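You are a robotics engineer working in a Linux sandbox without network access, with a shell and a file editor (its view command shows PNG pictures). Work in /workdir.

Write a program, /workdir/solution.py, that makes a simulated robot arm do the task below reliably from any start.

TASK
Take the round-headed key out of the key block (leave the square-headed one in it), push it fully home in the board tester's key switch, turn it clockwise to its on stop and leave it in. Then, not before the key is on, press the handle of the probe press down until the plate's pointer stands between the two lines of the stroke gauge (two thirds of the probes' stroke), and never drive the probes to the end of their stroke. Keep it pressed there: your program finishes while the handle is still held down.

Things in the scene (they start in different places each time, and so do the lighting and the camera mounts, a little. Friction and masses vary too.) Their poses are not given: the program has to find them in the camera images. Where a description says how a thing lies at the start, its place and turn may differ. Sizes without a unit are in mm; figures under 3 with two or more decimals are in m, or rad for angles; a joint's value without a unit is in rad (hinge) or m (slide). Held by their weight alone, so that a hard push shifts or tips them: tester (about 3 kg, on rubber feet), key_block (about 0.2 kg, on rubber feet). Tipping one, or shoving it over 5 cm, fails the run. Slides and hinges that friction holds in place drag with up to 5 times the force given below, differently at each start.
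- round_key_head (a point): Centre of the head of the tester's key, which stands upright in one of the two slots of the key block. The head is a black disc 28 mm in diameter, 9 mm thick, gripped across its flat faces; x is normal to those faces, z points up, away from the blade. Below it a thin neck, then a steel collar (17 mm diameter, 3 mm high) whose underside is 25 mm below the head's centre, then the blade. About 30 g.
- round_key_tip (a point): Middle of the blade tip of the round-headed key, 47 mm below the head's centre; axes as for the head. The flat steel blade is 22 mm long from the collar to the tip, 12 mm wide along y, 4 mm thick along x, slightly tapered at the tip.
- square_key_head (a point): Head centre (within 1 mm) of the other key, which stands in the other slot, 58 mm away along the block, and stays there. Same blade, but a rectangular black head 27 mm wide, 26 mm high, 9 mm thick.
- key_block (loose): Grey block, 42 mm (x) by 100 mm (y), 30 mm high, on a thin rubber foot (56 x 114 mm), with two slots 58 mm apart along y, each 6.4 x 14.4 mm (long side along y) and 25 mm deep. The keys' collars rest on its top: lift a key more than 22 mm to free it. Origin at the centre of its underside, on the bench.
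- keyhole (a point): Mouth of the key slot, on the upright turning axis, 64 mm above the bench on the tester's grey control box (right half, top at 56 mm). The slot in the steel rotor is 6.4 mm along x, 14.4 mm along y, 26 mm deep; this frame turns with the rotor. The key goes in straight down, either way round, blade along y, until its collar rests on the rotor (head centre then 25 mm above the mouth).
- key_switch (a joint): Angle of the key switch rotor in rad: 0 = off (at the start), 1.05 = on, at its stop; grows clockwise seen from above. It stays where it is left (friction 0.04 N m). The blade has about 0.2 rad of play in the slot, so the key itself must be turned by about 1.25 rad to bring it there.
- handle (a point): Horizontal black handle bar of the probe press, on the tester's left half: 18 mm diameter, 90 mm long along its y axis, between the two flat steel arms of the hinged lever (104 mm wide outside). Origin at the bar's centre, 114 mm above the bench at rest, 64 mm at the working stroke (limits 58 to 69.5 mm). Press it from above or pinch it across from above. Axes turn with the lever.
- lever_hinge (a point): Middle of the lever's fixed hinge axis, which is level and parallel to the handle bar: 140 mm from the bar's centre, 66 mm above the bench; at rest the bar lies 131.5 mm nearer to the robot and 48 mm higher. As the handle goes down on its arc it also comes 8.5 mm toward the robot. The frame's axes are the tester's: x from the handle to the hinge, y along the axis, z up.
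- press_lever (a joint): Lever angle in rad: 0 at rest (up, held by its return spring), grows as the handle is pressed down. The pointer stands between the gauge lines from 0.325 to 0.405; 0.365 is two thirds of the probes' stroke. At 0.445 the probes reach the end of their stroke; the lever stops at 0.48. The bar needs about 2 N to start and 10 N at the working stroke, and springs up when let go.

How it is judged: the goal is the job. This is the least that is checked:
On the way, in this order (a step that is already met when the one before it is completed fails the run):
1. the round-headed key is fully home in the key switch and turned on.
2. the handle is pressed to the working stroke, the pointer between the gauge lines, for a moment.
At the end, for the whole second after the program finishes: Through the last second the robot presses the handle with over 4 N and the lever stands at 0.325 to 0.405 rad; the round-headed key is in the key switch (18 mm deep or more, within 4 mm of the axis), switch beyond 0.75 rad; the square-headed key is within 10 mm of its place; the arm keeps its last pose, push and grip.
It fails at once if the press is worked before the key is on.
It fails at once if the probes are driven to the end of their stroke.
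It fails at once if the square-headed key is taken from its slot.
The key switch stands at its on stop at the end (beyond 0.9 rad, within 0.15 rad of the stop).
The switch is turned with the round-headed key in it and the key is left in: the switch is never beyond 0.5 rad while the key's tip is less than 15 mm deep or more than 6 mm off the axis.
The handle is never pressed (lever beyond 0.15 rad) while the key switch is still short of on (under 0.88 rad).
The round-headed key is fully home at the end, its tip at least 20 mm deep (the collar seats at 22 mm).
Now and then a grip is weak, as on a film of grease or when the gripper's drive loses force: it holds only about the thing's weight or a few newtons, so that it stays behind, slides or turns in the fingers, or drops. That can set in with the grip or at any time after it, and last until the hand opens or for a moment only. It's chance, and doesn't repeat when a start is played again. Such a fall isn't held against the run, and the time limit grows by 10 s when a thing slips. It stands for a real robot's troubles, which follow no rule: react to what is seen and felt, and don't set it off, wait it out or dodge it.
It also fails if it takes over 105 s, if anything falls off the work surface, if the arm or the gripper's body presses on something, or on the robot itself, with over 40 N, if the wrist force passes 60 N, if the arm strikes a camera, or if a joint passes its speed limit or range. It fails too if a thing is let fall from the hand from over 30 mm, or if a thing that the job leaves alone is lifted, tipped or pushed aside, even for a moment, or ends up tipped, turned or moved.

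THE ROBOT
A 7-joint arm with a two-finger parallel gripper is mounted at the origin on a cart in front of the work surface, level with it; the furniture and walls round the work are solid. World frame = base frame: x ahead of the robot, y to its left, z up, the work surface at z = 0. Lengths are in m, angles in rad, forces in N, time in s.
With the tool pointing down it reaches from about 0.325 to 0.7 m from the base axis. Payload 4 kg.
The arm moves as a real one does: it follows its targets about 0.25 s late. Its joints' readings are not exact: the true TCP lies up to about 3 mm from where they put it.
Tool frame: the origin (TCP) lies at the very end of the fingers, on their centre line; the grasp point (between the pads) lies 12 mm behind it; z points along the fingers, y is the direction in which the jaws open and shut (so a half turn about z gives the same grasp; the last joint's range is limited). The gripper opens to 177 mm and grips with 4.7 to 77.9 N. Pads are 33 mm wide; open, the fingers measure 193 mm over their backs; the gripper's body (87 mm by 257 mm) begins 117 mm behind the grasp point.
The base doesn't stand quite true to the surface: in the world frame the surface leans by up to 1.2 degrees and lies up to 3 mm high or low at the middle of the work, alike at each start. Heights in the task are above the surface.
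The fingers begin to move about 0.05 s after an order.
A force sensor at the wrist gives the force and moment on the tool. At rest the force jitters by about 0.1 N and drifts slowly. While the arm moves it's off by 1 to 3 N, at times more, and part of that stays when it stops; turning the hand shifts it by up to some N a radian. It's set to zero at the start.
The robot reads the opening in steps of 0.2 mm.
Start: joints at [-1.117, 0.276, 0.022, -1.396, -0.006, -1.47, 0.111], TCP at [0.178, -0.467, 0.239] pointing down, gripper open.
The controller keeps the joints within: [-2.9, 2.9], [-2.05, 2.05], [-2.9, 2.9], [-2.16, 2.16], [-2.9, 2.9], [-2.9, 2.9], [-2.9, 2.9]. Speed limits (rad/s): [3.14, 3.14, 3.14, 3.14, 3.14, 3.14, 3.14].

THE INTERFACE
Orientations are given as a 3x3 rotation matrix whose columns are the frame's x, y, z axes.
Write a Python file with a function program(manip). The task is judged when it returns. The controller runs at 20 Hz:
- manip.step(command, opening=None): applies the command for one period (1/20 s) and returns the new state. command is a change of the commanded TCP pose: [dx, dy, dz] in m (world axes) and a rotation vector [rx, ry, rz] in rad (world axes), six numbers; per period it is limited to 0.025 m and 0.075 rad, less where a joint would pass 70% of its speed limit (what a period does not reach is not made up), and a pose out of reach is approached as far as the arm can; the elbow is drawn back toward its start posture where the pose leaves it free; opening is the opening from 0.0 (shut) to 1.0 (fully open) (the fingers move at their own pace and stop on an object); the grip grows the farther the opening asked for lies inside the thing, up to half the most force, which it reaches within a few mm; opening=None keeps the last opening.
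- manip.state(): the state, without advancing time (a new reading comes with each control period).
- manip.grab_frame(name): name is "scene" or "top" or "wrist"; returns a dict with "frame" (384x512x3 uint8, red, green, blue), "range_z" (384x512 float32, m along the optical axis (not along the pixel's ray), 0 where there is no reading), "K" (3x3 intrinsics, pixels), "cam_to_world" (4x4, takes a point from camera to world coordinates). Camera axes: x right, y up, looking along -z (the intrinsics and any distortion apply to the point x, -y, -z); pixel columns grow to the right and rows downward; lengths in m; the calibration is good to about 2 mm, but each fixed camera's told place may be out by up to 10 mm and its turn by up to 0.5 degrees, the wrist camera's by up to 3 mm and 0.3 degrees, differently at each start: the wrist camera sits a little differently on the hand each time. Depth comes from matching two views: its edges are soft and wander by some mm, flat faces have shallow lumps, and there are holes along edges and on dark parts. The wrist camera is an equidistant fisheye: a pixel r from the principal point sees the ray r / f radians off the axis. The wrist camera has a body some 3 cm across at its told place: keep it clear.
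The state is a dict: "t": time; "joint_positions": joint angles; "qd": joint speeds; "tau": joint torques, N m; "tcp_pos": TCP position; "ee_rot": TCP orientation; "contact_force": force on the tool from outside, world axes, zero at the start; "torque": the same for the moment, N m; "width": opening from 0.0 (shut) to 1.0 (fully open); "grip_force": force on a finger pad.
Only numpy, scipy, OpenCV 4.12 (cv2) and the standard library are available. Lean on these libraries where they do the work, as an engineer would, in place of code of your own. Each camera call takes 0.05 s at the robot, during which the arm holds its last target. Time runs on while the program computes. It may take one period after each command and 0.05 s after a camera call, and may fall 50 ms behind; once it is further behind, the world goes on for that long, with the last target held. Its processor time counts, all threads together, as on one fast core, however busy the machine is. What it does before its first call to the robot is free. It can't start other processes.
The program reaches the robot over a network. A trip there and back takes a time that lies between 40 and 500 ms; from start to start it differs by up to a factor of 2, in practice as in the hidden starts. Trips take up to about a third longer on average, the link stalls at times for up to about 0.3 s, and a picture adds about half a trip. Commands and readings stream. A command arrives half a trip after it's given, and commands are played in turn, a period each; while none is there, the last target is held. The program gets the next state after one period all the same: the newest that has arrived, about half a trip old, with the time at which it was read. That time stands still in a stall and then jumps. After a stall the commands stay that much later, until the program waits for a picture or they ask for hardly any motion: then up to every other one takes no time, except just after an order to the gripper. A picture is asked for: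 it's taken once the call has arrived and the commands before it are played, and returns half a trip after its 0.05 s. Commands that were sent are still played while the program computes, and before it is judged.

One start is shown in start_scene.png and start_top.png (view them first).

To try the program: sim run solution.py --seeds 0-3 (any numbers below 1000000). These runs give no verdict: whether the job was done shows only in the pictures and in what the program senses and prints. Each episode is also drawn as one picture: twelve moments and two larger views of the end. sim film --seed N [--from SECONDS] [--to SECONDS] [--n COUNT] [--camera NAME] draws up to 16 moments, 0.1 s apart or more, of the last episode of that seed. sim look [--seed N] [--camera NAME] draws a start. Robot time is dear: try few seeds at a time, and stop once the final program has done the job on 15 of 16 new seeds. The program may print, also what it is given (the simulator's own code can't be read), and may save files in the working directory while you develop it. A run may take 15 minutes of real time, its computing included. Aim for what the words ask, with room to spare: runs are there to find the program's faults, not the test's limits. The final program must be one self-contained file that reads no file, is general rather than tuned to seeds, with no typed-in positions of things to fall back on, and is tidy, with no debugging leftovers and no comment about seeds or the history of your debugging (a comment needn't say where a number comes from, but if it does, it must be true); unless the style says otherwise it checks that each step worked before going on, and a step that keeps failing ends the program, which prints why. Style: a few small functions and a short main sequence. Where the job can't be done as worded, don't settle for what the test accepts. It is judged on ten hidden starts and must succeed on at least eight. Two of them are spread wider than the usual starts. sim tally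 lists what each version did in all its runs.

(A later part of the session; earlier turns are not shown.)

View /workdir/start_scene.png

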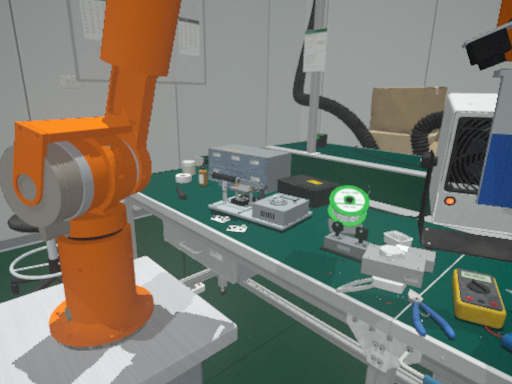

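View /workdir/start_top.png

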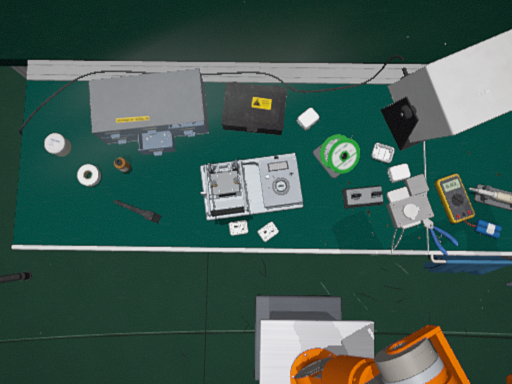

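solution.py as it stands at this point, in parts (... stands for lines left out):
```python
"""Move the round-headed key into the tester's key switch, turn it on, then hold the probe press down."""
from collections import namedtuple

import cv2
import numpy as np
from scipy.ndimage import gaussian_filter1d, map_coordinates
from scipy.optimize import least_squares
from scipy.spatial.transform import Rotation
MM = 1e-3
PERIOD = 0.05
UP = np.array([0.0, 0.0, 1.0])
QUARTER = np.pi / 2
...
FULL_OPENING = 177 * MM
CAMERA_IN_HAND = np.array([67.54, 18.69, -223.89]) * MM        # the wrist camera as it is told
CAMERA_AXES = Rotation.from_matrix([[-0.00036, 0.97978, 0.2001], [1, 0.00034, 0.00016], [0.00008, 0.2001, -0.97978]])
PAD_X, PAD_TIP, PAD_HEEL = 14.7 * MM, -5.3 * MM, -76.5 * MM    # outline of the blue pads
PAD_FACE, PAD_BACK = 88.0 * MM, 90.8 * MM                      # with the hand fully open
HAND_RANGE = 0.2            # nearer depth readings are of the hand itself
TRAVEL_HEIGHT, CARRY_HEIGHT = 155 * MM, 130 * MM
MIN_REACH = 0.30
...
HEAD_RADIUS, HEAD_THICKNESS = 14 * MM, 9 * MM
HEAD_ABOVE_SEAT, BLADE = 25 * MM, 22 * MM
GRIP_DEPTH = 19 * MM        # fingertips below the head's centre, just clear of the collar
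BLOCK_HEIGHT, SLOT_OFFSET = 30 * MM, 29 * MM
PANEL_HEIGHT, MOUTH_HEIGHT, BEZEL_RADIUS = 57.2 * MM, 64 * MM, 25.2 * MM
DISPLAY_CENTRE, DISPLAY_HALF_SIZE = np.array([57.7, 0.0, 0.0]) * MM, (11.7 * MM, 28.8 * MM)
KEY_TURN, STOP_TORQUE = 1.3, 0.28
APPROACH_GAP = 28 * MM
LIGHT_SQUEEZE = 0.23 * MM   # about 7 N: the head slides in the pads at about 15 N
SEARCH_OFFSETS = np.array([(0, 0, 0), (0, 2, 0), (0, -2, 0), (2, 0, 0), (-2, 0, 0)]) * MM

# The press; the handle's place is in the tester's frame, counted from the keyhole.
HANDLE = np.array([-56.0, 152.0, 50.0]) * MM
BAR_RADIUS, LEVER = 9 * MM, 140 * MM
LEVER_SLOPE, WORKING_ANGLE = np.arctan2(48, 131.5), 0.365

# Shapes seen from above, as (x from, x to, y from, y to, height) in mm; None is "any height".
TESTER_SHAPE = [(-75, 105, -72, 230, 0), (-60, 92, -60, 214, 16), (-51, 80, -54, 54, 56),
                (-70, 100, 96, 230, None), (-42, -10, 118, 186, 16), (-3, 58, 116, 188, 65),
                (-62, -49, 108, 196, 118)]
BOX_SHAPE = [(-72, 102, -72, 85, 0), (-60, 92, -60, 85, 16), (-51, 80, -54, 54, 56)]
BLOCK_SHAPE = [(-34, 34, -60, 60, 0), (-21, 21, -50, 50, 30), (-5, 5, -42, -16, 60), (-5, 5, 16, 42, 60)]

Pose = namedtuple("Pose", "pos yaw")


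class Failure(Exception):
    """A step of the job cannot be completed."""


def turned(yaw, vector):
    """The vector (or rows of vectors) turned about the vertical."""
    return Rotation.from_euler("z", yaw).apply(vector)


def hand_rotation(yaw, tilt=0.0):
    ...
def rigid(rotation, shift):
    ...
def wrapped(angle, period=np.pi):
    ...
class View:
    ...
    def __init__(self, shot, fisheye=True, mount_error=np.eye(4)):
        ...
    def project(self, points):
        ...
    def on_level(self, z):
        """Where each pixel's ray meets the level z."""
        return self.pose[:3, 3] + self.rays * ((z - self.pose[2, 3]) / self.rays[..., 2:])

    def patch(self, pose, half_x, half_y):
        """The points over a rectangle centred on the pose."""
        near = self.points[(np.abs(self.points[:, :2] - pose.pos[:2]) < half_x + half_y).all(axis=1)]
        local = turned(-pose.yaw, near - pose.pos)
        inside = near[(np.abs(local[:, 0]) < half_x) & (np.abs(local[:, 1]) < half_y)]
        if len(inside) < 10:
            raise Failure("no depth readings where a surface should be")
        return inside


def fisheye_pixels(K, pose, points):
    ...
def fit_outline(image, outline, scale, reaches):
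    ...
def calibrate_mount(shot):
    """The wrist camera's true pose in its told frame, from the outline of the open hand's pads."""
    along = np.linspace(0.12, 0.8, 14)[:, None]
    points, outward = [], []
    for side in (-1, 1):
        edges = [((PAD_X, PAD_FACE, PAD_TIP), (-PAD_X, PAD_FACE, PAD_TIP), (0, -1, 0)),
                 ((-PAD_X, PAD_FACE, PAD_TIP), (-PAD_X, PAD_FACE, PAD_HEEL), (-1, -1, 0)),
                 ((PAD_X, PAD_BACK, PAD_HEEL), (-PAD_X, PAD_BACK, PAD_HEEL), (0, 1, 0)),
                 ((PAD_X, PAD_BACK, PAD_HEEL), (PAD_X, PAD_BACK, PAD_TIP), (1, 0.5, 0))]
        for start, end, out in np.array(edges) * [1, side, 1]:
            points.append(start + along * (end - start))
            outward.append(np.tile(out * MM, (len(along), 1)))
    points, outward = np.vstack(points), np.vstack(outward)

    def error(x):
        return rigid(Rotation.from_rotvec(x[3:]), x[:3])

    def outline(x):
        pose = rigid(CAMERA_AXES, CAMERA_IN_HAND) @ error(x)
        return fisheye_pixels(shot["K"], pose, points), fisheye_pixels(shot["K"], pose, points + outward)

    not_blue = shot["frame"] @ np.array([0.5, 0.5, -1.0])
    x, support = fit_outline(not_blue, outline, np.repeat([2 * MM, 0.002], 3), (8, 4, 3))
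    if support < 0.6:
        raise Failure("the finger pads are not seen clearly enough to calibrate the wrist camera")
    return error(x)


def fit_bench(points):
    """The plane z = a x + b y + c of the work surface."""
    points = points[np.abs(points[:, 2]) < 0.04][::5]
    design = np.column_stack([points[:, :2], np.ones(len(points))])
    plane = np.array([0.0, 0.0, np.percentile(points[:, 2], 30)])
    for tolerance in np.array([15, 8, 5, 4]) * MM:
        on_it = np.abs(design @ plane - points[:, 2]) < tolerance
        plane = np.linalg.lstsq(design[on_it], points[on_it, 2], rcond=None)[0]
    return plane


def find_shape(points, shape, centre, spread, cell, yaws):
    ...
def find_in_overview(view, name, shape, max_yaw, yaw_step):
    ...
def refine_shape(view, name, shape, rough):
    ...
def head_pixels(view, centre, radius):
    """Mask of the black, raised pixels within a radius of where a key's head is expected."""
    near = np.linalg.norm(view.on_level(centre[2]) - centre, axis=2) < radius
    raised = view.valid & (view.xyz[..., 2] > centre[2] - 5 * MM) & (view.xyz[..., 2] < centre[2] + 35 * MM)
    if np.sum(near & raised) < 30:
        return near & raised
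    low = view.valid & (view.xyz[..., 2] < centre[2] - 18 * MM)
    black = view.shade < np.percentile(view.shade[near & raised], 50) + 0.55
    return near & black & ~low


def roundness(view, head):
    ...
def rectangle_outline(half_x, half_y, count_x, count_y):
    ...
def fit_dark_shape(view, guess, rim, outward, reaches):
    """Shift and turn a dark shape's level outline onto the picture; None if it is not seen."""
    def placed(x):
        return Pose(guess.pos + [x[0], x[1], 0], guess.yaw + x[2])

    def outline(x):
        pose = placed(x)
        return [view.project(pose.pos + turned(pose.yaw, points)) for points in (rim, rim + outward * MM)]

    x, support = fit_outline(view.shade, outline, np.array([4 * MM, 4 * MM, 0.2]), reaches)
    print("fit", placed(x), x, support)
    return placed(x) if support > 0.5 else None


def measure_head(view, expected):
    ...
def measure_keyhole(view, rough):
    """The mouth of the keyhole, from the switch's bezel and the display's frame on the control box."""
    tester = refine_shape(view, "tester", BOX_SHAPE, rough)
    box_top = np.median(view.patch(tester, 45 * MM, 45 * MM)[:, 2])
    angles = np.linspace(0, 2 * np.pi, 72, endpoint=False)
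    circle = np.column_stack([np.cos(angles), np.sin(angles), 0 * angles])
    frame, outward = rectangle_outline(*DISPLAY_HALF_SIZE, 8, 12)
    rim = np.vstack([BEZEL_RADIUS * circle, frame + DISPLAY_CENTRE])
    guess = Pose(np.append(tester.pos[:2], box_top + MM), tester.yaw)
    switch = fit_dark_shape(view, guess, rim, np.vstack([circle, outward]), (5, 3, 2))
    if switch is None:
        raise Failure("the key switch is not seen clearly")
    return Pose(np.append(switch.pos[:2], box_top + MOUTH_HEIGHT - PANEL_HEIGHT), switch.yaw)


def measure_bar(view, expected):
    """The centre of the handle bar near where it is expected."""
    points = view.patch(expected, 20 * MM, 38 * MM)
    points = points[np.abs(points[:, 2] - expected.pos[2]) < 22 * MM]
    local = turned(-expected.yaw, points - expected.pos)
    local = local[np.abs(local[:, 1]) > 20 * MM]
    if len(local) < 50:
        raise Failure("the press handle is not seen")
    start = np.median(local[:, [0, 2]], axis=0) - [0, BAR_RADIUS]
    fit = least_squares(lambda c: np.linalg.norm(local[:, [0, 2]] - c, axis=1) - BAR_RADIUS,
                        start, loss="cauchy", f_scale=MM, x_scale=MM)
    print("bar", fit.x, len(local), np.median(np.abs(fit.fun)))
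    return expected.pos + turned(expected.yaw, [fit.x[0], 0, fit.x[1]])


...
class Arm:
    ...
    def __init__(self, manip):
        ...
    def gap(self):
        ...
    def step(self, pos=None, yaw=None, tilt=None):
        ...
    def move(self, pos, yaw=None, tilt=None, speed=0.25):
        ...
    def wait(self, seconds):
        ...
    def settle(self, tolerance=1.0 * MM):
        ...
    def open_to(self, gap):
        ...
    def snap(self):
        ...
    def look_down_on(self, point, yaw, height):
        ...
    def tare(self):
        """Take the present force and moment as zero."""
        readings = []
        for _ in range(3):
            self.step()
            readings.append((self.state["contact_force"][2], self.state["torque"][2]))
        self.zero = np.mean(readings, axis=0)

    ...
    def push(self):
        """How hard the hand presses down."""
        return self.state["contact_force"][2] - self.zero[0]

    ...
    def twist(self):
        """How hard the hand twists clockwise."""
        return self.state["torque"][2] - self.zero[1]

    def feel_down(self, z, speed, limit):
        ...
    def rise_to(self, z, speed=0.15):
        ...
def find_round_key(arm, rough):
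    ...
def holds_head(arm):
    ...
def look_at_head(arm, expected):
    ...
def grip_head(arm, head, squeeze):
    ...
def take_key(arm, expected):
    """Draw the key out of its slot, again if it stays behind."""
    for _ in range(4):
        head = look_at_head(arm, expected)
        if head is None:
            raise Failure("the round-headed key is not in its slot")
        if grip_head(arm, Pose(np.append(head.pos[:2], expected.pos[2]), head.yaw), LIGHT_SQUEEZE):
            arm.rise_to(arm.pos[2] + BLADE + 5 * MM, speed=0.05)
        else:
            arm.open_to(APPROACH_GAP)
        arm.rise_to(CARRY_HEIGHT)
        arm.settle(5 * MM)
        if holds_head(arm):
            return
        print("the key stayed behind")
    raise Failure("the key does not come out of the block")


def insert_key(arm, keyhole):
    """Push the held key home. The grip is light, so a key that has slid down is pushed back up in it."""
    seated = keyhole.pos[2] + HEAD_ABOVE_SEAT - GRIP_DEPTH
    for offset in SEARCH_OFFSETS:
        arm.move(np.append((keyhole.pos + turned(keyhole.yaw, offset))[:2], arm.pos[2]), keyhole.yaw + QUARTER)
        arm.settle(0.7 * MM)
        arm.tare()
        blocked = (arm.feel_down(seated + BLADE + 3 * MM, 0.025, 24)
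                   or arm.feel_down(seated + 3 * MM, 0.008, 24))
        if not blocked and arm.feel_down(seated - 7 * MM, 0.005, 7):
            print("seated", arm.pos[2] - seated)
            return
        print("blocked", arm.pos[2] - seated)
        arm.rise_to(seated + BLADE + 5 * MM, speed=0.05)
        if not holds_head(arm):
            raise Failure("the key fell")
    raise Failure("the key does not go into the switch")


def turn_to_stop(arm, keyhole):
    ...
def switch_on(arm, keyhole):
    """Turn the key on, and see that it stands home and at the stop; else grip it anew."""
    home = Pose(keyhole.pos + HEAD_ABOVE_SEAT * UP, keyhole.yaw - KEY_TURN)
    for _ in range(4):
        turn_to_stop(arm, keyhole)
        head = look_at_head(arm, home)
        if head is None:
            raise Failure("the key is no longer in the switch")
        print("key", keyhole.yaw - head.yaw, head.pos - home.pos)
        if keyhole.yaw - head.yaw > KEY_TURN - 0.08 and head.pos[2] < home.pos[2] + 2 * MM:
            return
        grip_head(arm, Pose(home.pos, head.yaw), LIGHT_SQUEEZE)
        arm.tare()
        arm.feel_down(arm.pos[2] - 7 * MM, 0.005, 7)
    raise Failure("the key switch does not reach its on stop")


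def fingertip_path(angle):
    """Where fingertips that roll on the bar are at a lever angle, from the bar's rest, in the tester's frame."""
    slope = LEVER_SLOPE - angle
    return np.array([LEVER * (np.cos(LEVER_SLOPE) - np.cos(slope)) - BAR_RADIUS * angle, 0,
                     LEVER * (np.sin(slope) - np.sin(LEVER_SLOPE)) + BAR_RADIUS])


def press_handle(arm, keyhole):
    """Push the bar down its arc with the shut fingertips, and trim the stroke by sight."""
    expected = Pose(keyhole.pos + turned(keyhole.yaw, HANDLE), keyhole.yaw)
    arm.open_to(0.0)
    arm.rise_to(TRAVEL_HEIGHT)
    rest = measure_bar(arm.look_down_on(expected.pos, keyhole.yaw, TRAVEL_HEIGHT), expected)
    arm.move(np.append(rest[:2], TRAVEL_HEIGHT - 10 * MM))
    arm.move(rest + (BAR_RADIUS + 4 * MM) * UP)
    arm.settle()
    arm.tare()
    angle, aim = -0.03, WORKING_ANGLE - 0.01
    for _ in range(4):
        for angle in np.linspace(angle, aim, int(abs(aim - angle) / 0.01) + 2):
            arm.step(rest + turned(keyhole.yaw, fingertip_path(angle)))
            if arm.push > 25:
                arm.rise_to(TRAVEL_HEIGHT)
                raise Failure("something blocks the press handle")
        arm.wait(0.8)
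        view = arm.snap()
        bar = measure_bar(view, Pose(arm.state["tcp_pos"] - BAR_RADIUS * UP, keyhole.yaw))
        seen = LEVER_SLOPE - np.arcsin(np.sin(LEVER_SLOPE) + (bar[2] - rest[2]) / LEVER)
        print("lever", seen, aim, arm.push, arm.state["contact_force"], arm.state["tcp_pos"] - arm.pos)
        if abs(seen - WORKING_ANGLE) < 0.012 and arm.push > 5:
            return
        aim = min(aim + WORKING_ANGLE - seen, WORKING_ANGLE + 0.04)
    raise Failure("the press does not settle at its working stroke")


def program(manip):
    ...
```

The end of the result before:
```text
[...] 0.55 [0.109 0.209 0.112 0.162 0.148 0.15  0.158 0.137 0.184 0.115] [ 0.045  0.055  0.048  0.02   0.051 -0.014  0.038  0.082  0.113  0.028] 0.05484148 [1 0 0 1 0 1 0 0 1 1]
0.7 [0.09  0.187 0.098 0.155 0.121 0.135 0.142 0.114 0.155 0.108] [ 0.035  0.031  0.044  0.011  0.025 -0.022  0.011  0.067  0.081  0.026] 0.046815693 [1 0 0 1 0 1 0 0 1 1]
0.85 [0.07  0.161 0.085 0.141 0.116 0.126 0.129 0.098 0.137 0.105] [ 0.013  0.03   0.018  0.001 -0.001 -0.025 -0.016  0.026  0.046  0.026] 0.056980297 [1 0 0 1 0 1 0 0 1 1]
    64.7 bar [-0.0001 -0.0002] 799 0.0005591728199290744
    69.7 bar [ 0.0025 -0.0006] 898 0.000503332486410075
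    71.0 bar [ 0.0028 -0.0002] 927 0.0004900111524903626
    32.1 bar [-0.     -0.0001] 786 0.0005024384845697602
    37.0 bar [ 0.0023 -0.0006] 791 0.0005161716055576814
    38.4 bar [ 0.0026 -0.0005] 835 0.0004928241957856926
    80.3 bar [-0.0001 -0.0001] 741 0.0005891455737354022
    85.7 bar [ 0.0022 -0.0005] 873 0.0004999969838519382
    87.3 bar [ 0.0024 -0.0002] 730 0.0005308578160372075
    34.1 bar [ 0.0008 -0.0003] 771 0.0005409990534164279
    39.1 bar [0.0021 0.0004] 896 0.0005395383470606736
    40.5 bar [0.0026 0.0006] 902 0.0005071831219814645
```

```bash
cd /workdir; cat > solution.py <<'E'
"""Move the round-headed key into the tester's key switch, turn it on, then hold the probe press down."""
from collections import namedtuple

import cv2
import numpy as np
from scipy.ndimage import gaussian_filter1d, map_coordinates
from scipy.optimize import least_squares
from scipy.spatial.transform import Rotation

MM = 1e-3
PERIOD = 0.05
UP = np.array([0.0, 0.0, 1.0])
QUARTER = np.pi / 2
TRIES = 5

# The hand.
FULL_OPENING = 177 * MM
CAMERA_PLACE = np.array([67.54, 18.69, -223.89]) * MM       # the wrist camera's told pose in the tool frame
CAMERA_AXES = Rotation.from_matrix([[-0.00036, 0.97978, 0.2001], [1, 0.00034, 0.00016], [0.00008, 0.2001, -0.97978]])
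PAD_X, PAD_Y, PAD_Z = (-13.6, 15.8), (88.0, 90.8), (-76.5, -5.3)    # mm: a blue pad of the open hand, as seen
HAND_RANGE = 0.2                    # nearer depth readings are of the hand itself
TRAVEL_HEIGHT = 150 * MM            # fingertips clear of the press handle and the clutter
MIN_REACH, MAX_WRIST_TURN = 0.30, 2.6
LOOK_GAP, APPROACH_GAP = 44 * MM, 22 * MM
LIGHT_GAP, FIRM_GAP = 8.77 * MM, 8.45 * MM      # about 7 N and 19 N on a key's head

# The keys, their block and the switch.
HEAD_RADIUS, HEAD_THICKNESS, SQUARE_HEAD = 14 * MM, 9 * MM, (13.5 * MM, 13 * MM)
HEAD_ABOVE_SEAT, BLADE = 25 * MM, 22 * MM
GRIP_DEPTH = 19 * MM                # fingertips below the head's centre, just clear of the collar
SLOT_OFFSET = 29 * MM
MOUTH_ABOVE_PANEL, BEZEL_RADIUS = 6.8 * MM, 25.2 * MM
DISPLAY_CENTRE, DISPLAY_HALF_SIZE = np.array([57.7, 0.0, 0.0]) * MM, (11.7 * MM, 28.8 * MM)
SEARCH_OFFSETS = np.array([(0, 0, 0), (0, 2, 0), (0, -2, 0), (2, 0, 0), (-2, 0, 0)]) * MM
HAND_TURN, KEY_ON, STOP_TORQUE = 1.32, 1.16, 0.3

# The press; the handle's place is in the tester's frame, counted from the keyhole.
HANDLE = np.array([-56.0, 152.0, 50.0]) * MM
BAR_RADIUS, LEVER = 9 * MM, 140 * MM
LEVER_SLOPE, WORKING_ANGLE = np.arctan2(48, 131.5), 0.365

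# Shapes seen from above, as boxes (x from, x to, y from, y to, height) in mm; None is any height.
BOX_SHAPE = [(-72, 102, -72, 85, 0), (-60, 92, -60, 85, 16), (-51, 80, -54, 54, 56)]
TESTER_SHAPE = [(-75, 105, -72, 230, 0), (-60, 92, -60, 214, 16), (-51, 80, -54, 54, 56),
                (-70, 100, 96, 230, None), (-42, -10, 118, 186, 16), (-3, 58, 116, 188, 65),
                (-62, -49, 108, 196, 118)]
BLOCK_SHAPE = [(-32, 32, -50, 50, 0), (-21, 21, -50, 50, 30), (-5, 5, -42, -16, 60), (-5, 5, 16, 42, 60)]

Pose = namedtuple("Pose", "pos yaw")


class Failure(Exception):
    """A step of the job cannot be completed."""


def turned(yaw, vector):
    """The vector (or rows of vectors) turned about the vertical."""
    return Rotation.from_euler("z", yaw).apply(vector)


def at_height(point, z):
    return np.append(point[:2], z)


def rigid(rotation, shift):
    return np.vstack([np.column_stack([rotation.as_matrix(), shift]), [0, 0, 0, 1]])


def hand_rotation(yaw):
    """The tool pointing down with its x axis at yaw."""
    return Rotation.from_euler("ZX", [yaw, np.pi])


def jaws_across(pose):
    """The hand's yaw for jaws that close along the pose's x axis, within the last joint's range."""
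    yaw = pose.yaw + QUARTER
    return yaw if yaw - np.arctan2(pose.pos[1], pose.pos[0]) < MAX_WRIST_TURN else yaw - np.pi


# ---------------------------------------------------------------- pictures and fits

class View:
    """One picture, with its depth readings as points in the world."""

    def __init__(self, shot, fisheye=True, mount_error=np.eye(4)):
        self.K, self.pose = shot["K"], shot["cam_to_world"] @ mount_error
        depth = shot["range_z"]
        row, col = np.indices(depth.shape)
        x, y = (col - self.K[0, 2]) / self.K[0, 0], (row - self.K[1, 2]) / self.K[1, 1]
        angle = np.hypot(x, y) + 1e-9
        stretch = np.tan(angle) / angle if fisheye else 1.0
        self.rays = np.dstack([x * stretch, -y * stretch, -np.ones_like(x)]) @ self.pose[:3, :3].T
        xyz = self.pose[:3, 3] + self.rays * depth[..., None]
        self.z = np.where(depth > 0, xyz[..., 2], np.nan)
        self.points = xyz[depth > HAND_RANGE]
        self.shade = np.log(shot["frame"].max(axis=2) + 10.0)

    def project(self, points):
        return fisheye_pixels(self.K, self.pose, points)

    def on_level(self, z):
        """Where each pixel's ray meets the level z."""
        return self.pose[:3, 3] + self.rays * ((z - self.pose[2, 3]) / self.rays[..., 2:])

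    def box(self, pose, half_size):
        """The points in a box centred on the pose, in the pose's frame."""
        local = turned(-pose.yaw, self.points - pose.pos)
        inside = local[(np.abs(local) < np.multiply(half_size, MM)).all(axis=1)]
        if len(inside) < 10:
            raise Failure("no depth readings where a surface should be")
        return inside


def fisheye_pixels(K, pose, points):
    x, y, z = ((points - pose[:3, 3]) @ pose[:3, :3]).T
    radius = np.hypot(x, y) + 1e-12
    scale = np.arctan2(radius, -z) / radius
    return np.column_stack([K[0, 2] + K[0, 0] * scale * x, K[1, 2] - K[1, 1] * scale * y])


def fit_outline(image, outline, scale, reaches):
    """Fit an outline to the edges where the image rises outward; None if it does not lie on such edges.

    outline(x) gives its pixels and the pixels a little further out. x starts at zero and is of
    about the size scale; each round looks for the edges within its reach, in pixels.
    """
    x = np.zeros(len(scale))
    for reach in reaches:
        pixels, outer = outline(x)
        normals = (outer - pixels) / np.linalg.norm(outer - pixels, axis=1, keepdims=True)
        steps = np.arange(-reach, reach + 0.01, 0.1)
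        probes = pixels[:, None] + steps[:, None] * normals[:, None]
        profiles = map_coordinates(image, [probes[..., 1], probes[..., 0]], order=1)
        slopes = gaussian_filter1d(profiles, 8, axis=1, order=1, mode="nearest")
        edges = pixels + steps[slopes.argmax(axis=1), None] * normals
        fit = least_squares(lambda p: np.r_[((outline(p)[0] - edges) * normals).sum(axis=1), 0.5 * p / scale],
                            x, loss="soft_l1", f_scale=0.3, x_scale=scale, max_nfev=15)
        x = fit.x
    print("support", x, np.mean(np.abs(fit.fun[:len(edges)]) < 0.8))  # DEV
    return x if np.mean(np.abs(fit.fun[:len(edges)]) < 0.8) > 0.5 else None


def rectangle_outline(half_x, half_y):
    """Points along a level rectangle's sides, short of its corners, and their outward directions."""
    rows = [(side * half_x, y, 0, side, 0, 0) for side in (-1, 1) for y in np.linspace(-0.75, 0.75, 12) * half_y]
    rows += [(x, side * half_y, 0, 0, side, 0) for side in (-1, 1) for x in np.linspace(-0.6, 0.6, 7) * half_x]
    return np.hsplit(np.array(rows), 2)


def fit_dark_shape(view, guess, rim, outward, reaches):
    """Shift and turn a dark shape's level outline onto the picture; None if it is not seen."""
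    def placed(x):
        return Pose(guess.pos + [x[0], x[1], 0], guess.yaw + x[2])

    def outline(x):
        pose = placed(x)
        return [view.project(pose.pos + turned(pose.yaw, points)) for points in (rim, rim + outward * MM)]

    best = fit_outline(view.shade, outline, np.array([4 * MM, 4 * MM, 0.2]), reaches)
    return None if best is None else placed(best)


def calibrate_mount(shot):
    """The wrist camera's true pose in its told frame, from the outline of the open hand's pads."""
    (far, near), (face, back), (heel, tip) = PAD_X, PAD_Y, PAD_Z
    edges = np.array([((near, face, tip), (far, face, tip), (0, -1, 0)),
                      ((far, face, tip), (far, face, heel), (-1, -1, 0)),
                      ((near, back, heel), (far, back, heel), (0, 1, 0)),
                      ((near, back, heel), (near, back, tip), (1, 0.5, 0))]) * MM
    start, end, outward = np.repeat(np.vstack([edges, edges * [1, -1, 1]]), 14, axis=0).swapaxes(0, 1)
    points = start + np.tile(np.linspace(0.12, 0.8, 14), 8)[:, None] * (end - start)

    def error(x):
        return rigid(Rotation.from_rotvec(x[3:]), x[:3])

    def outline(x):
        pose = rigid(CAMERA_AXES, CAMERA_PLACE) @ error(x)
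        return [fisheye_pixels(shot["K"], pose, p) for p in (points, points + outward)]

    not_blue = shot["frame"] @ np.array([0.5, 0.5, -1.0])
    best = fit_outline(not_blue, outline, np.repeat([2 * MM, 0.002], 3), (8, 4, 3))
    if best is None:
        raise Failure("the finger pads are not seen clearly enough to calibrate the wrist camera")
    return error(best)


def fit_bench(points):
    """The plane z = a x + b y + c of the work surface."""
    points = points[np.abs(points[:, 2]) < 40 * MM][::5]
    design = np.column_stack([points[:, :2], np.ones(len(points))])
    plane = np.array([0.0, 0.0, np.percentile(points[:, 2], 30)])
    for tolerance in np.array([15, 8, 5, 4]) * MM:
        on_it = np.abs(design @ plane - points[:, 2]) < tolerance
        plane = np.linalg.lstsq(design[on_it], points[on_it, 2], rcond=None)[0]
    return plane


def draw_shape(shape, yaw, n, cell):
    """The turned shape's height map, reaching n cells from its origin, and where that height is known."""
    u, v = np.mgrid[-n:n + 1, -n:n + 1] * cell / MM
    x, y = u * np.cos(yaw) + v * np.sin(yaw), v * np.cos(yaw) - u * np.sin(yaw)
    model, known = np.zeros((2, *u.shape), np.float32)
    for x0, x1, y0, y1, top in shape:
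        part = (x >= x0) & (x <= x1) & (y >= y0) & (y <= y1)
        model[part], known[part] = (top or 0) * MM, top is not None
    return cv2.GaussianBlur(model, (0, 0), 1.0), known


def find_shape(name, points, shape, centre, spread, cell, yaws):
    """The pose on the bench, within spread of centre, at which a shape best fits the height map."""
    n = int(np.hypot(*np.abs(np.reshape(shape[0][:4], (2, 2))).max(axis=1)) * MM / cell) + 1
    shifts = np.round(np.divide(spread, cell)).astype(int)
    half = (shifts + n + 0.5) * cell
    points = points[(np.abs(points[:, :2] - centre) < half).all(axis=1)]
    plane = fit_bench(points)
    heights = np.clip(points[:, 2] - points[:, :2] @ plane[:2] - plane[2], 0, 130 * MM)
    grid = dict(bins=2 * (shifts + n) + 1, range=np.c_[centre - half, centre + half])
    count = np.histogram2d(*points[:, :2].T, **grid)[0]
    total = np.histogram2d(*points[:, :2].T, weights=heights, **grid)[0]
    seen, height = np.float32(count > 0), np.float32(total / np.maximum(count, 1))
    unseen_cost = (22 * MM) ** 2
    fits = []
    for yaw in yaws:
        model, known = draw_shape(shape, yaw, n, cell)
        terms = [(height ** 2, known), (-2 * height, known * model), (seen, known * (model ** 2 - unseen_cost))]
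        cost = sum(cv2.matchTemplate(a, b, cv2.TM_CCORR) for a, b in terms) / known.sum() + unseen_cost
        best = np.unravel_index(cost.argmin(), cost.shape)
        fits.append((cost[best], *(centre + (best - shifts) * cell), yaw))
    cost, x, y, yaw = min(fits)
    print(name, np.array([x, y, yaw]), np.sqrt(cost))  # DEV
    if cost > (20 * MM) ** 2:
        raise Failure(f"the {name} is not found in the picture")
    return Pose(np.array([x, y, plane @ [x, y, 1]]), yaw)


def find_in_reach(overview, name, shape):
    return find_shape(name, overview.points, shape, np.array([0.5, 0.0]), (0.2, 0.42), 4 * MM,
                      np.arange(-QUARTER, QUARTER, 0.09))


def find_nearby(view, name, shape, rough):
    return find_shape(name, view.points[view.points[:, 2] < 100 * MM], shape, rough.pos[:2], (30 * MM, 30 * MM),
                      2 * MM, rough.yaw + np.linspace(-0.18, 0.18, 13))


# ---------------------------------------------------------------- measuring the things

def head_pixels(view, centre, radius):
    """Mask of the black, raised pixels within a radius of where a key's head is expected."""
    near = np.linalg.norm(view.on_level(centre[2]) - centre, axis=2) < radius
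    raised = near & (np.abs(view.z - centre[2] - 12 * MM) < 17 * MM)
    if raised.sum() < 30:
        return raised
    black = view.shade < np.median(view.shade[raised]) + 0.55
    return near & black & ~(view.z < centre[2] - 18 * MM)


def silhouette_roundness(view, head):
    """By what share a round head covers the black shape there better than a square one, seen at a slant."""
    middle = view.project(head.pos[None])[0]
    mask = np.float32(head_pixels(view, head.pos, 30 * MM))
    window = 2 * cv2.resize(cv2.getRectSubPix(mask, (61, 61), tuple(middle)), None, fx=4, fy=4) - 1
    angles = np.linspace(0, 2 * np.pi, 32)
    disc = HEAD_RADIUS * np.column_stack([np.cos(angles), np.sin(angles)])
    square = np.array([[1, 1], [1, -1], [-1, -1], [-1, 1]]) * SQUARE_HEAD
    scores = []
    for face in (disc, square):
        solid = np.vstack([np.insert(face, 0, side * HEAD_THICKNESS / 2, axis=1) for side in (-1, 1)])
        pixels = (view.project(head.pos + turned(head.yaw, solid)) - middle) * 4 + 90
        silhouette = np.zeros((181, 181), np.float32)
        cv2.fillConvexPoly(silhouette, cv2.convexHull(np.round(pixels).astype(np.int32)), 1.0)
        scores.append(cv2.matchTemplate(window, silhouette, cv2.TM_CCORR).max())
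    return (scores[0] - scores[1]) / max(*scores, 1.0)


def roundness(view, head):
    """A score about 2 higher for the round head: half from its silhouette, half from its narrower top."""
    points = view.box(Pose(head.pos + 10 * MM * UP, head.yaw), (9, 20, 10))
    top = points[points[:, 2] > np.percentile(points[:, 2], 95) - 3 * MM]
    print("round", silhouette_roundness(view, head), top[:, 1].std(), len(top))  # DEV
    return silhouette_roundness(view, head) / 0.12 - top[:, 1].std() / (2.6 * MM)


def measure_head(view, expected):
    """The pose of the round head standing near where it is expected, or None if it is not there."""
    mask = head_pixels(view, expected.pos, 21 * MM)
    if np.isfinite(view.z[mask]).sum() < 60:
        return None
    blob = view.on_level(expected.pos[2])[mask]
    normal = np.linalg.eigh(np.cov(turned(-expected.yaw, blob)[:, :2].T))[1][:, 0]
    guess = Pose(blob.mean(axis=0), expected.yaw + np.arctan2(*(normal * np.copysign(1, normal[0]))[::-1]))
    sight = turned(-guess.yaw, guess.pos - view.pose[:3, 3])
    slant = np.abs(sight[:2] / sight[2])
    rim, outward = rectangle_outline(HEAD_THICKNESS / 2, HEAD_RADIUS * np.hypot(1, slant[1]))
    rim[:, 0] += outward[:, 0] * slant[0] * np.sqrt(np.maximum(HEAD_RADIUS ** 2 - rim[:, 1] ** 2, 0))
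    head = fit_dark_shape(view, guess, rim, outward, (3, 2))
    height = np.nanpercentile(view.z[mask], 85) - HEAD_RADIUS
    print("head", head, height - expected.pos[2], mask.sum())  # DEV
    return head and Pose(at_height(head.pos, height), head.yaw)


def measure_keyhole(view, rough):
    """The mouth of the keyhole, from the switch's bezel and the display's frame on the control box."""
    tester = find_nearby(view, "tester's control box", BOX_SHAPE, rough)
    panel = tester.pos + 56 * MM * UP
    panel[2] += np.median(view.box(Pose(panel, tester.yaw), (45, 45, 15))[:, 2])
    angles = np.linspace(0, 2 * np.pi, 72, endpoint=False)
    circle = np.column_stack([np.cos(angles), np.sin(angles), np.zeros_like(angles)])
    frame, outward = rectangle_outline(*DISPLAY_HALF_SIZE)
    rim = np.vstack([BEZEL_RADIUS * circle, frame + DISPLAY_CENTRE])
    switch = fit_dark_shape(view, Pose(panel, tester.yaw), rim, np.vstack([circle, outward]), (5, 3, 2))
    if switch is None:
        raise Failure("the key switch is not seen clearly")
    return Pose(switch.pos + MOUTH_ABOVE_PANEL * UP, switch.yaw)


def measure_bar(view, expected):
    """The centre of the handle bar, from a circle fitted to its section on both sides of the fingers."""
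    points = view.box(expected, (20, 38, 20))
    section = points[np.abs(points[:, 1]) > 20 * MM][:, [0, 2]]
    if len(section) < 50:
        raise Failure("the press handle is not seen")
    x, z = least_squares(lambda centre: np.linalg.norm(section - centre, axis=1) - BAR_RADIUS,
                         np.median(section, axis=0) - [0, BAR_RADIUS], loss="cauchy", f_scale=MM, x_scale=MM).x
    print("bar", x, z, len(section))  # DEV
    return expected.pos + turned(expected.yaw, [x, 0, z])


# ---------------------------------------------------------------- moving

class Arm:
    """Keeps the commanded position and yaw of the downward hand, and the latest reading."""

    def __init__(self, manip):
        self.manip = manip
        self.mount_error = np.eye(4)
        self.zero = np.zeros(2)
        for _ in range(14):
            self.state = manip.step(np.zeros(6))
        axes = self.state["ee_rot"]
        self.pos, self.rotation = self.state["tcp_pos"].copy(), Rotation.from_matrix(axes)
        self.yaw = np.arctan2(axes[1, 0], axes[0, 0])

    @property
    def gap(self):
        return self.state["width"] * FULL_OPENING

    @property
    def push(self):
        """How hard the hand presses down."""
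        return self.state["contact_force"][2] - self.zero[0]

    @property
    def twist(self):
        """How hard the hand twists clockwise."""
        return self.state["torque"][2] - self.zero[1]

    def step(self, pos, yaw):
        rotation = hand_rotation(yaw)
        self.state = self.manip.step(np.r_[pos - self.pos, (rotation * self.rotation.inv()).as_rotvec()])
        self.pos, self.yaw, self.rotation = pos, yaw, rotation

    def move(self, pos, yaw=None, speed=0.25):
        """A straight move with ramps at both ends."""
        start = np.append(self.pos, self.yaw)
        change = np.append(pos, self.yaw if yaw is None else yaw) - start
        ticks = int(max(np.linalg.norm(change[:3]) / speed, abs(change[3]) / 1.1) / PERIOD) + 6
        pace = np.minimum(np.minimum(np.arange(1, ticks + 1), np.arange(ticks, 0, -1)), 6)
        for share in np.cumsum(pace) / pace.sum():
            target = start + share * change
            self.step(target[:3], target[3])

    def go_to_height(self, z, speed=0.15):
        self.move(at_height(self.pos, z), speed=speed)

    def wait(self, seconds, until=lambda: False):
        """Hold still for a time, or until the condition is met; True if it was."""
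        for _ in range(round(seconds / PERIOD)):
            self.step(self.pos, self.yaw)
            if until():
                return True
        return False

    def lag(self):
        """How far the hand is from its commanded pose, 0.01 rad counting as 1 mm."""
        turn = (Rotation.from_matrix(self.state["ee_rot"]) * self.rotation.inv()).magnitude()
        return np.linalg.norm(self.state["tcp_pos"] - self.pos) + 0.1 * turn

    def settle(self, tolerance):
        if not self.wait(2.5, lambda: self.lag() < tolerance) and self.lag() > 5 * MM:
            raise Failure("the hand does not arrive where it is sent")
        print("settled", self.lag()) if self.lag() > tolerance else None  # DEV

    def open_to(self, gap):
        self.state = self.manip.step(np.zeros(6), gap / FULL_OPENING)

    def tare(self):
        """Take the present force and moment as zero."""
        readings = []
        for _ in range(3):
            self.wait(PERIOD)
            readings.append((self.state["contact_force"][2], self.state["torque"][2]))
        self.zero = np.mean(readings, axis=0)

    def feel_down(self, z, speed, limit):
        """Lower the hand to z; if the push passes the limit, let up and return True."""
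        for _ in range(int(abs(self.pos[2] - z) / speed / PERIOD) + 24):
            self.step(at_height(self.pos, max(z, self.pos[2] - speed * PERIOD)), self.yaw)
            reached = self.state["tcp_pos"][2]
            if self.push > limit:
                self.step(at_height(self.pos, reached + MM), self.yaw)
                self.wait(0.6)
                return True
            if self.pos[2] == z and reached < z + 3 * MM:
                break
        return False

    def view(self):
        return View(self.manip.grab_frame("wrist"), mount_error=self.mount_error)

    def look_from_above(self, point, yaw):
        """Travel to over the point and take a picture."""
        if self.pos[2] < TRAVEL_HEIGHT:
            self.go_to_height(TRAVEL_HEIGHT)
        self.move(at_height(point, TRAVEL_HEIGHT), yaw)
        self.settle(3 * MM)
        return self.view()


# ---------------------------------------------------------------- the job

def find_round_key(arm, rough):
    """Calibrate the camera and look at the block at a slant; the pose of the round head in its slot."""
    camera = Pose(rough.pos + turned(rough.yaw, [-0.14, 0, 0]), rough.yaw)
    yaw = jaws_across(camera)
    spot = at_height(camera.pos - hand_rotation(yaw).apply(CAMERA_PLACE), 0)
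    arm.move(spot * max(1.0, MIN_REACH / np.linalg.norm(spot)) + (TRAVEL_HEIGHT + 10 * MM) * UP, yaw)
    arm.settle(4 * MM)
    arm.mount_error = calibrate_mount(arm.manip.grab_frame("wrist"))
    scores = np.zeros(2)
    for _ in range(TRIES):
        view = arm.view()
        block = find_nearby(view, "key block", BLOCK_SHAPE, rough)
        top = block.pos + 30 * MM * UP
        top[2] += np.median(view.box(Pose(top, block.yaw), (15, 12, 10))[:, 2])
        heads = [Pose(top + turned(block.yaw, [0, y, HEAD_ABOVE_SEAT]), block.yaw) for y in (-SLOT_OFFSET, SLOT_OFFSET)]
        scores += [roundness(view, head) for head in heads]
        if np.ptp(scores) > 1.0:
            return heads[scores.argmax()]
    raise Failure("the round head cannot be told from the square one")


def holds_head(arm):
    """Whether firmly closed jaws have a key's head between them."""
    return HEAD_THICKNESS - 0.3 * MM < arm.gap < HEAD_THICKNESS + 1.5 * MM


def look_at_head(arm, expected, yaw):
    """The key's head, if it stands upright where it is expected."""
    arm.open_to(LOOK_GAP)
    arm.wait(0.25)
    for _ in range(2):
        head = measure_head(arm.look_from_above(expected.pos, yaw), expected)
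        if head:
            return head
    return None


def grip_head(arm, head, yaw):
    """Close the pads firmly on the head's faces, fingertips just above the collar; True if the grip is sound."""
    arm.open_to(APPROACH_GAP)
    arm.move(head.pos + 22 * MM * UP, yaw, speed=0.15)
    arm.settle(4 * MM)
    arm.move(head.pos - GRIP_DEPTH * UP, speed=0.06)
    arm.settle(1.2 * MM)
    arm.open_to(FIRM_GAP)
    gripped = arm.wait(1.5, lambda: arm.state["grip_force"] > 12)
    print("grip", arm.gap, arm.state["grip_force"])  # DEV
    return gripped and holds_head(arm)


def carry_height(overview, start, end):
    """The fingertips' height at which a held key clears everything between two places."""
    way = (end - start)[:2]
    offsets = overview.points[:, :2] - start[:2]
    nearest = np.clip(offsets @ way / (way @ way), 0, 1)[:, None] * way
    tallest = np.percentile(overview.points[np.linalg.norm(offsets - nearest, axis=1) < 50 * MM, 2], 99.5)
    return np.clip(tallest + 55 * MM, 125 * MM, 175 * MM)


def take_key(arm, slot, height):
    """Draw the key out of its slot and lift it to a height, again if it stays behind."""
    for _ in range(TRIES):
        head = look_at_head(arm, slot, jaws_across(slot))
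        if head is None:
            raise Failure("the round-headed key is not standing in its slot")
        if grip_head(arm, Pose(at_height(head.pos, slot.pos[2]), head.yaw), arm.yaw + head.yaw - slot.yaw):
            arm.go_to_height(arm.pos[2] + BLADE + 3 * MM, speed=0.05)
            arm.go_to_height(height)
            arm.settle(10 * MM)
            if holds_head(arm):
                return
        print("The key stayed behind; gripping it again.")
    raise Failure("the key does not come out of the block")


def push_home(arm, seated):
    """Press the lightly held key down until its collar seats; False if it is stopped above that.

    The light grip yields below the force limit, so a key that has slid down is pushed back up in it.
    """
    arm.open_to(LIGHT_GAP)
    home = not arm.feel_down(seated + 3 * MM, 0.008, 24) and arm.feel_down(seated - 7 * MM, 0.005, 6)
    print("home", home, arm.pos[2] - seated)  # DEV
    arm.open_to(FIRM_GAP)
    return home


def insert_key(arm, keyhole):
    """Put the held key into the switch; False if it leaves the fingers on the way."""
    seated = keyhole.pos[2] + HEAD_ABOVE_SEAT - GRIP_DEPTH
    for offset in SEARCH_OFFSETS:
        arm.move(at_height(keyhole.pos + turned(keyhole.yaw, offset), arm.pos[2]), keyhole.yaw + QUARTER)
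        arm.settle(1.5 * MM)
        arm.tare()
        if holds_head(arm):
            arm.feel_down(seated + BLADE + 7 * MM, 0.03, 8)
        if not holds_head(arm):
            return False
        if push_home(arm, seated):
            return True
        arm.go_to_height(seated + BLADE + 8 * MM, speed=0.05)
    raise Failure("the key does not go into the switch")


def turn_to_stop(arm, keyhole):
    """Turn the gripped key clockwise until the stop is felt or the jaws are forced apart."""
    arm.open_to(0.0)
    arm.wait(0.2)
    arm.tare()
    on = keyhole.yaw + QUARTER - HAND_TURN
    while arm.twist < STOP_TORQUE and arm.yaw > on - 0.18 and holds_head(arm):
        arm.step(arm.pos, arm.yaw - (0.6 if arm.yaw > on + 0.03 else 0.15) * PERIOD)
    print("turned", on - arm.yaw, arm.twist, arm.gap, arm.state["grip_force"])  # DEV
    arm.wait(0.3)
    arm.move(arm.pos, max(arm.yaw, on))     # unwound, the key does not spring back when let go
    arm.wait(0.3)


def switch_on(arm, keyhole, in_hand):
    """Turn the key on, let go and see that it stands home and at the stop; if not, grip it anew."""
    home = keyhole.pos + HEAD_ABOVE_SEAT * UP
    for _ in range(TRIES):
        if in_hand:
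            turn_to_stop(arm, keyhole)
        head = look_at_head(arm, Pose(home, arm.yaw - QUARTER), arm.yaw)
        if head is None:
            raise Failure("the key has fallen and is not standing in the switch")
        print("key", keyhole.yaw - head.yaw, head.pos - home)  # DEV
        if keyhole.yaw - head.yaw > KEY_ON and head.pos[2] < home[2] + 1.8 * MM:
            return
        print("The key is not yet home and on; gripping it again.")
        in_hand = grip_head(arm, Pose(at_height(home, max(home[2], head.pos[2])), head.yaw), head.yaw + QUARTER)
        arm.tare()
        in_hand = in_hand and push_home(arm, home[2] - GRIP_DEPTH)
    raise Failure("the key switch does not reach its on stop")


def fingertip_path(angle):
    """Where fingertips that roll on the bar are at a lever angle, from the bar's rest, in the tester's frame."""
    slope = LEVER_SLOPE - angle
    return np.array([LEVER * (np.cos(LEVER_SLOPE) - np.cos(slope)) - BAR_RADIUS * angle, 0,
                     LEVER * (np.sin(slope) - np.sin(LEVER_SLOPE)) + BAR_RADIUS])


def press_handle(arm, keyhole):
    """Push the bar down its arc with the shut fingertips, and trim the stroke by sight."""
    expected = Pose(keyhole.pos + turned(keyhole.yaw, HANDLE), keyhole.yaw)
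    arm.open_to(0.0)
    rest = measure_bar(arm.look_from_above(expected.pos, keyhole.yaw), expected)
    angle, aim = -0.03, WORKING_ANGLE
    arm.move(rest + turned(keyhole.yaw, fingertip_path(angle)))
    arm.settle(1.5 * MM)
    arm.tare()
    for _ in range(TRIES):
        for angle in np.linspace(angle, aim, int(abs(aim - angle) / 0.008) + 2):
            arm.step(rest + turned(keyhole.yaw, fingertip_path(angle)), arm.yaw)
            if arm.push > 25:
                arm.go_to_height(TRAVEL_HEIGHT)
                raise Failure("something blocks the press handle")
        arm.wait(1.0)
        bar = measure_bar(arm.view(), Pose(arm.pos - BAR_RADIUS * UP, keyhole.yaw))
        seen = LEVER_SLOPE - np.arcsin(np.sin(LEVER_SLOPE) + (bar[2] - rest[2]) / LEVER)
        print("lever", seen, aim, arm.push, arm.state["tcp_pos"] - arm.pos)  # DEV
        if abs(seen - WORKING_ANGLE) < 0.01 and arm.push > 5:
            return seen
        aim = min(aim + WORKING_ANGLE - seen, WORKING_ANGLE + 0.04)
    raise Failure("the press does not settle at its working stroke")


def program(manip):
    try:
        manip.step([0, 0, 2 * MM, 0, 0, 0], 1.0)    # a first small move brings the arm onto its commanded pose
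        overview = View(manip.grab_frame("top"), fisheye=False)
        tester = find_in_reach(overview, "tester", TESTER_SHAPE)
        block = find_in_reach(overview, "key block", BLOCK_SHAPE)
        arm = Arm(manip)
        slot = find_round_key(arm, block)
        keyhole = measure_keyhole(arm.look_from_above(tester.pos, tester.yaw + QUARTER), tester)
        take_key(arm, slot, carry_height(overview, slot.pos, keyhole.pos))
        switch_on(arm, keyhole, insert_key(arm, keyhole))
        angle = press_handle(arm, keyhole)
        print(f"The key is on and the handle is held at {angle:.3f} rad with {arm.push:.1f} N.")
    except Failure as failure:
        print("Stopped:", failure)
E
cp solution.py src.py; cat > build.sh <<'E'
grep -v '# DEV' src.py > solution.py; cat src.py wrap.py $1 > dev.py
E
sh build.sh; sim run dev.py --seeds 3-5 > out.txt; cat out.txt
```

```text
seed 3: ran (53.51 s, 0.48 s of it while the program computed)
  peaks (forces smoothed over 0.04 s; joint_speed as a share of its limit): {'wrist_N': 16.67, 'joint_speed': 0.28}
  printed:
    0.0 tester [0.48   0.124  0.0492] 0.009116036
    0.0 key block [ 0.448  -0.136  -0.3108] 0.007701081
    4.4 support [ 0.0003  0.0007 -0.0008  0.0002 -0.0038 -0.0016] 0.9910714285714286
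    4.4 key block [ 0.444  -0.122  -0.2508] 0.012993264
    4.4 round 0.14911643 0.004478150216748834 81
    4.4 round -0.0009070316 0.006514782364284006 124
    7.8 tester's control box [0.474  0.132  0.0492] 0.010448575
    7.8 support [-0.      0.0015 -0.0187] 0.8545454545454545
    10.9 support [ 0.0001 -0.      0.0199] 0.8157894736842105
    10.9 head Pose(pos=array([ 0.4379, -0.1511,  0.06  ]), yaw=np.float64(-0.21990682342134865)) -0.00013795006437109653 236
    14.9 grip 0.008836031567080044 18.67862013168633
    25.6 home True 0.0010952265014876755
    27.2 turned -0.6599999999999995 0.044291419317409986 0.010560135287485907 2.1384935081005096
    29.8 support [ 0.0003  0.     -0.01  ] 0.8157894736842105
    29.8 head Pose(pos=array([0.4739, 0.1333, 0.0916]), yaw=np.float64(-0.21595367026890963)) 0.00027978526980679264 317
    29.8 key 0.24647667899000983 [-0.0001 -0.0003  0.0003]
    29.8 The key is not yet home and on; gripping it again.
    33.8 grip 0.008836031567080044 18.643462392501533
    36.2 home True 0.0011087025918159882
    39.8 turned 0.18647667899001075 0.20434804752326477 0.008836031567080044 38.95334034226835
    42.5 support [-0.0002 -0.0001  0.0277] 0.8157894736842105
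    42.5 head Pose(pos=array([0.473 , 0.1332, 0.0916]), yaw=np.float64(-1.1669308104492844)) 0.0002700523566790264 273
    42.5 key 1.1974538191703845 [-0.0009 -0.0003  0.0003]
    44.6 bar -0.0003011545843650818 -0.00017643164901811462 666
    49.9 bar 0.003029169760413164 0.001597601555343599 834
    49.9 lever 0.3535880046358658 0.365 9.602521634180265 [-0.0002 -0.0004  0.0008]
    51.5 bar 0.0031530374090127694 0.001629908402541794 728
    51.5 lever 0.3647672564979041 0.37641199536413417 9.70633323474736 [-0.0002 -0.0004  0.0008]
    51.5 The key is on and the handle is held at 0.365 rad with 9.7 N.
    tag 7c50
seed 4: ran (42.78 s, 0.39 s of it while the program computed)
  peaks (forces smoothed over 0.04 s; joint_speed as a share of its limit): {'wrist_N': 13.52, 'joint_speed': 0.26}
  printed:
    0.0 tester [ 0.44    0.228  -0.2208] 0.009636399
    0.0 key block [ 0.444  -0.092  -0.3108] 0.007320226
    4.4 support [ 0.0003 -0.      0.002  -0.0043 -0.0037 -0.0025] 0.875
    4.4 key block [ 0.45   -0.092  -0.2508] 0.012811867
    4.4 round 0.049280256 0.006567899374731256 88
    4.4 round 0.14515446 0.004917213682849235 82
    7.9 tester's control box [ 0.442   0.216  -0.1608] 0.010532947
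    7.9 support [ 0.0006  0.0014 -0.0039] 0.9818181818181818
    11.0 support [-0.      0.0001  0.0222] 0.8157894736842105
    11.0 head Pose(pos=array([ 0.456 , -0.0662,  0.0592]), yaw=np.float64(-0.20403868543795858)) -0.00022804537060786695 205
    14.8 grip 0.008836031567080044 17.403903831727803
    25.4 home True 0.0011915044202664427
    29.4 turned 0.18000000000000102 0.214937639225673 0.008836031567080044 38.954820642247796
    32.1 support [-0.0005 -0.0003  0.0237] 0.9736842105263158
    32.1 head Pose(pos=array([0.4417, 0.2195, 0.0909]), yaw=np.float64(-1.365723706806185)) -0.0003164239759809312 297
    32.1 key 1.201054500608272 [-0.0009  0.0021 -0.0003]
    34.2 bar -0.0004505416903102077 -0.0002738654935569178 703
    39.3 bar 0.003564635473452864 0.001474695880802062 838
    39.3 lever 0.35446590948718093 0.365 9.680006473733885 [ 0.0007 -0.0009  0.001 ]
    40.9 bar 0.003731456517622398 0.0014682020493981965 860
    40.9 lever 0.36504472420540884 0.37553409051281905 9.97137738385276 [ 0.0007 -0.0009  0.001 ]
    40.9 The key is on and the handle is held at 0.365 rad with 10.0 N.
    tag ae1a
seed 5: ran (43.18 s, 0.45 s of it while the program computed)
  peaks (forces smoothed over 0.04 s; joint_speed as a share of its limit): {'wrist_N': 15.01, 'joint_speed': 0.27}
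  printed:
    0.0 tester [ 0.516   0.208  -0.1308] 0.010041881
    0.0 key block [ 0.516  -0.16   -0.0408] 0.008528935
    4.7 support [ 0.0017 -0.0012  0.0002 -0.0041  0.0076  0.0018] 0.9464285714285714
    4.7 key block [ 0.514  -0.156  -0.1008] 0.013391827
    4.7 round 0.17681605 0.004322682835989838 62
    4.7 round -0.005359522 0.007169379363813179 120
    8.4 tester's control box [ 0.512   0.204  -0.0708] 0.01080185
    8.4 support [ 0.0004  0.0012 -0.0129] 0.8454545454545455
    11.7 support [-0.0006 -0.0013  0.0165] 0.7105263157894737
    11.7 head Pose(pos=array([ 0.5101, -0.1865,  0.0564]), yaw=np.float64(-0.1302820543540186)) 0.001678973460343812 208
    15.6 grip 0.008836031567080044 19.712965129874647
    27.1 home True -0.00013912153812435657
    31.1 turned 0.18000000000000113 0.22501785627030008 0.008836031567080044 39.46361802467436
    33.8 support [-0.0003  0.     -0.0093] 0.5789473684210527
    33.8 head Pose(pos=array([0.5115, 0.207 , 0.0891]), yaw=np.float64(-1.3582216933582298)) 0.0002469009307070058 251
    33.8 key 1.2744774393448142 [-0.0008  0.0018  0.0002]
    35.9 bar 0.0008490596770227756 4.8021006805778075e-05 710
    41.2 bar 0.003400358037716433 0.0013773565060300425 833
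    41.2 lever 0.3551611988326063 0.365 9.643285654717127 [ 0.0006 -0.0003  0.0022]
    41.2 The key is on and the handle is held at 0.355 rad with 9.6 N.
    tag fafd
seed 3 drawn, picture: /workdir/pics/film_48_3.png
seed 4 drawn, picture: /workdir/pics/film_48_4.png
seed 5 drawn, picture: /workdir/pics/film_48_5.png
3 run
```

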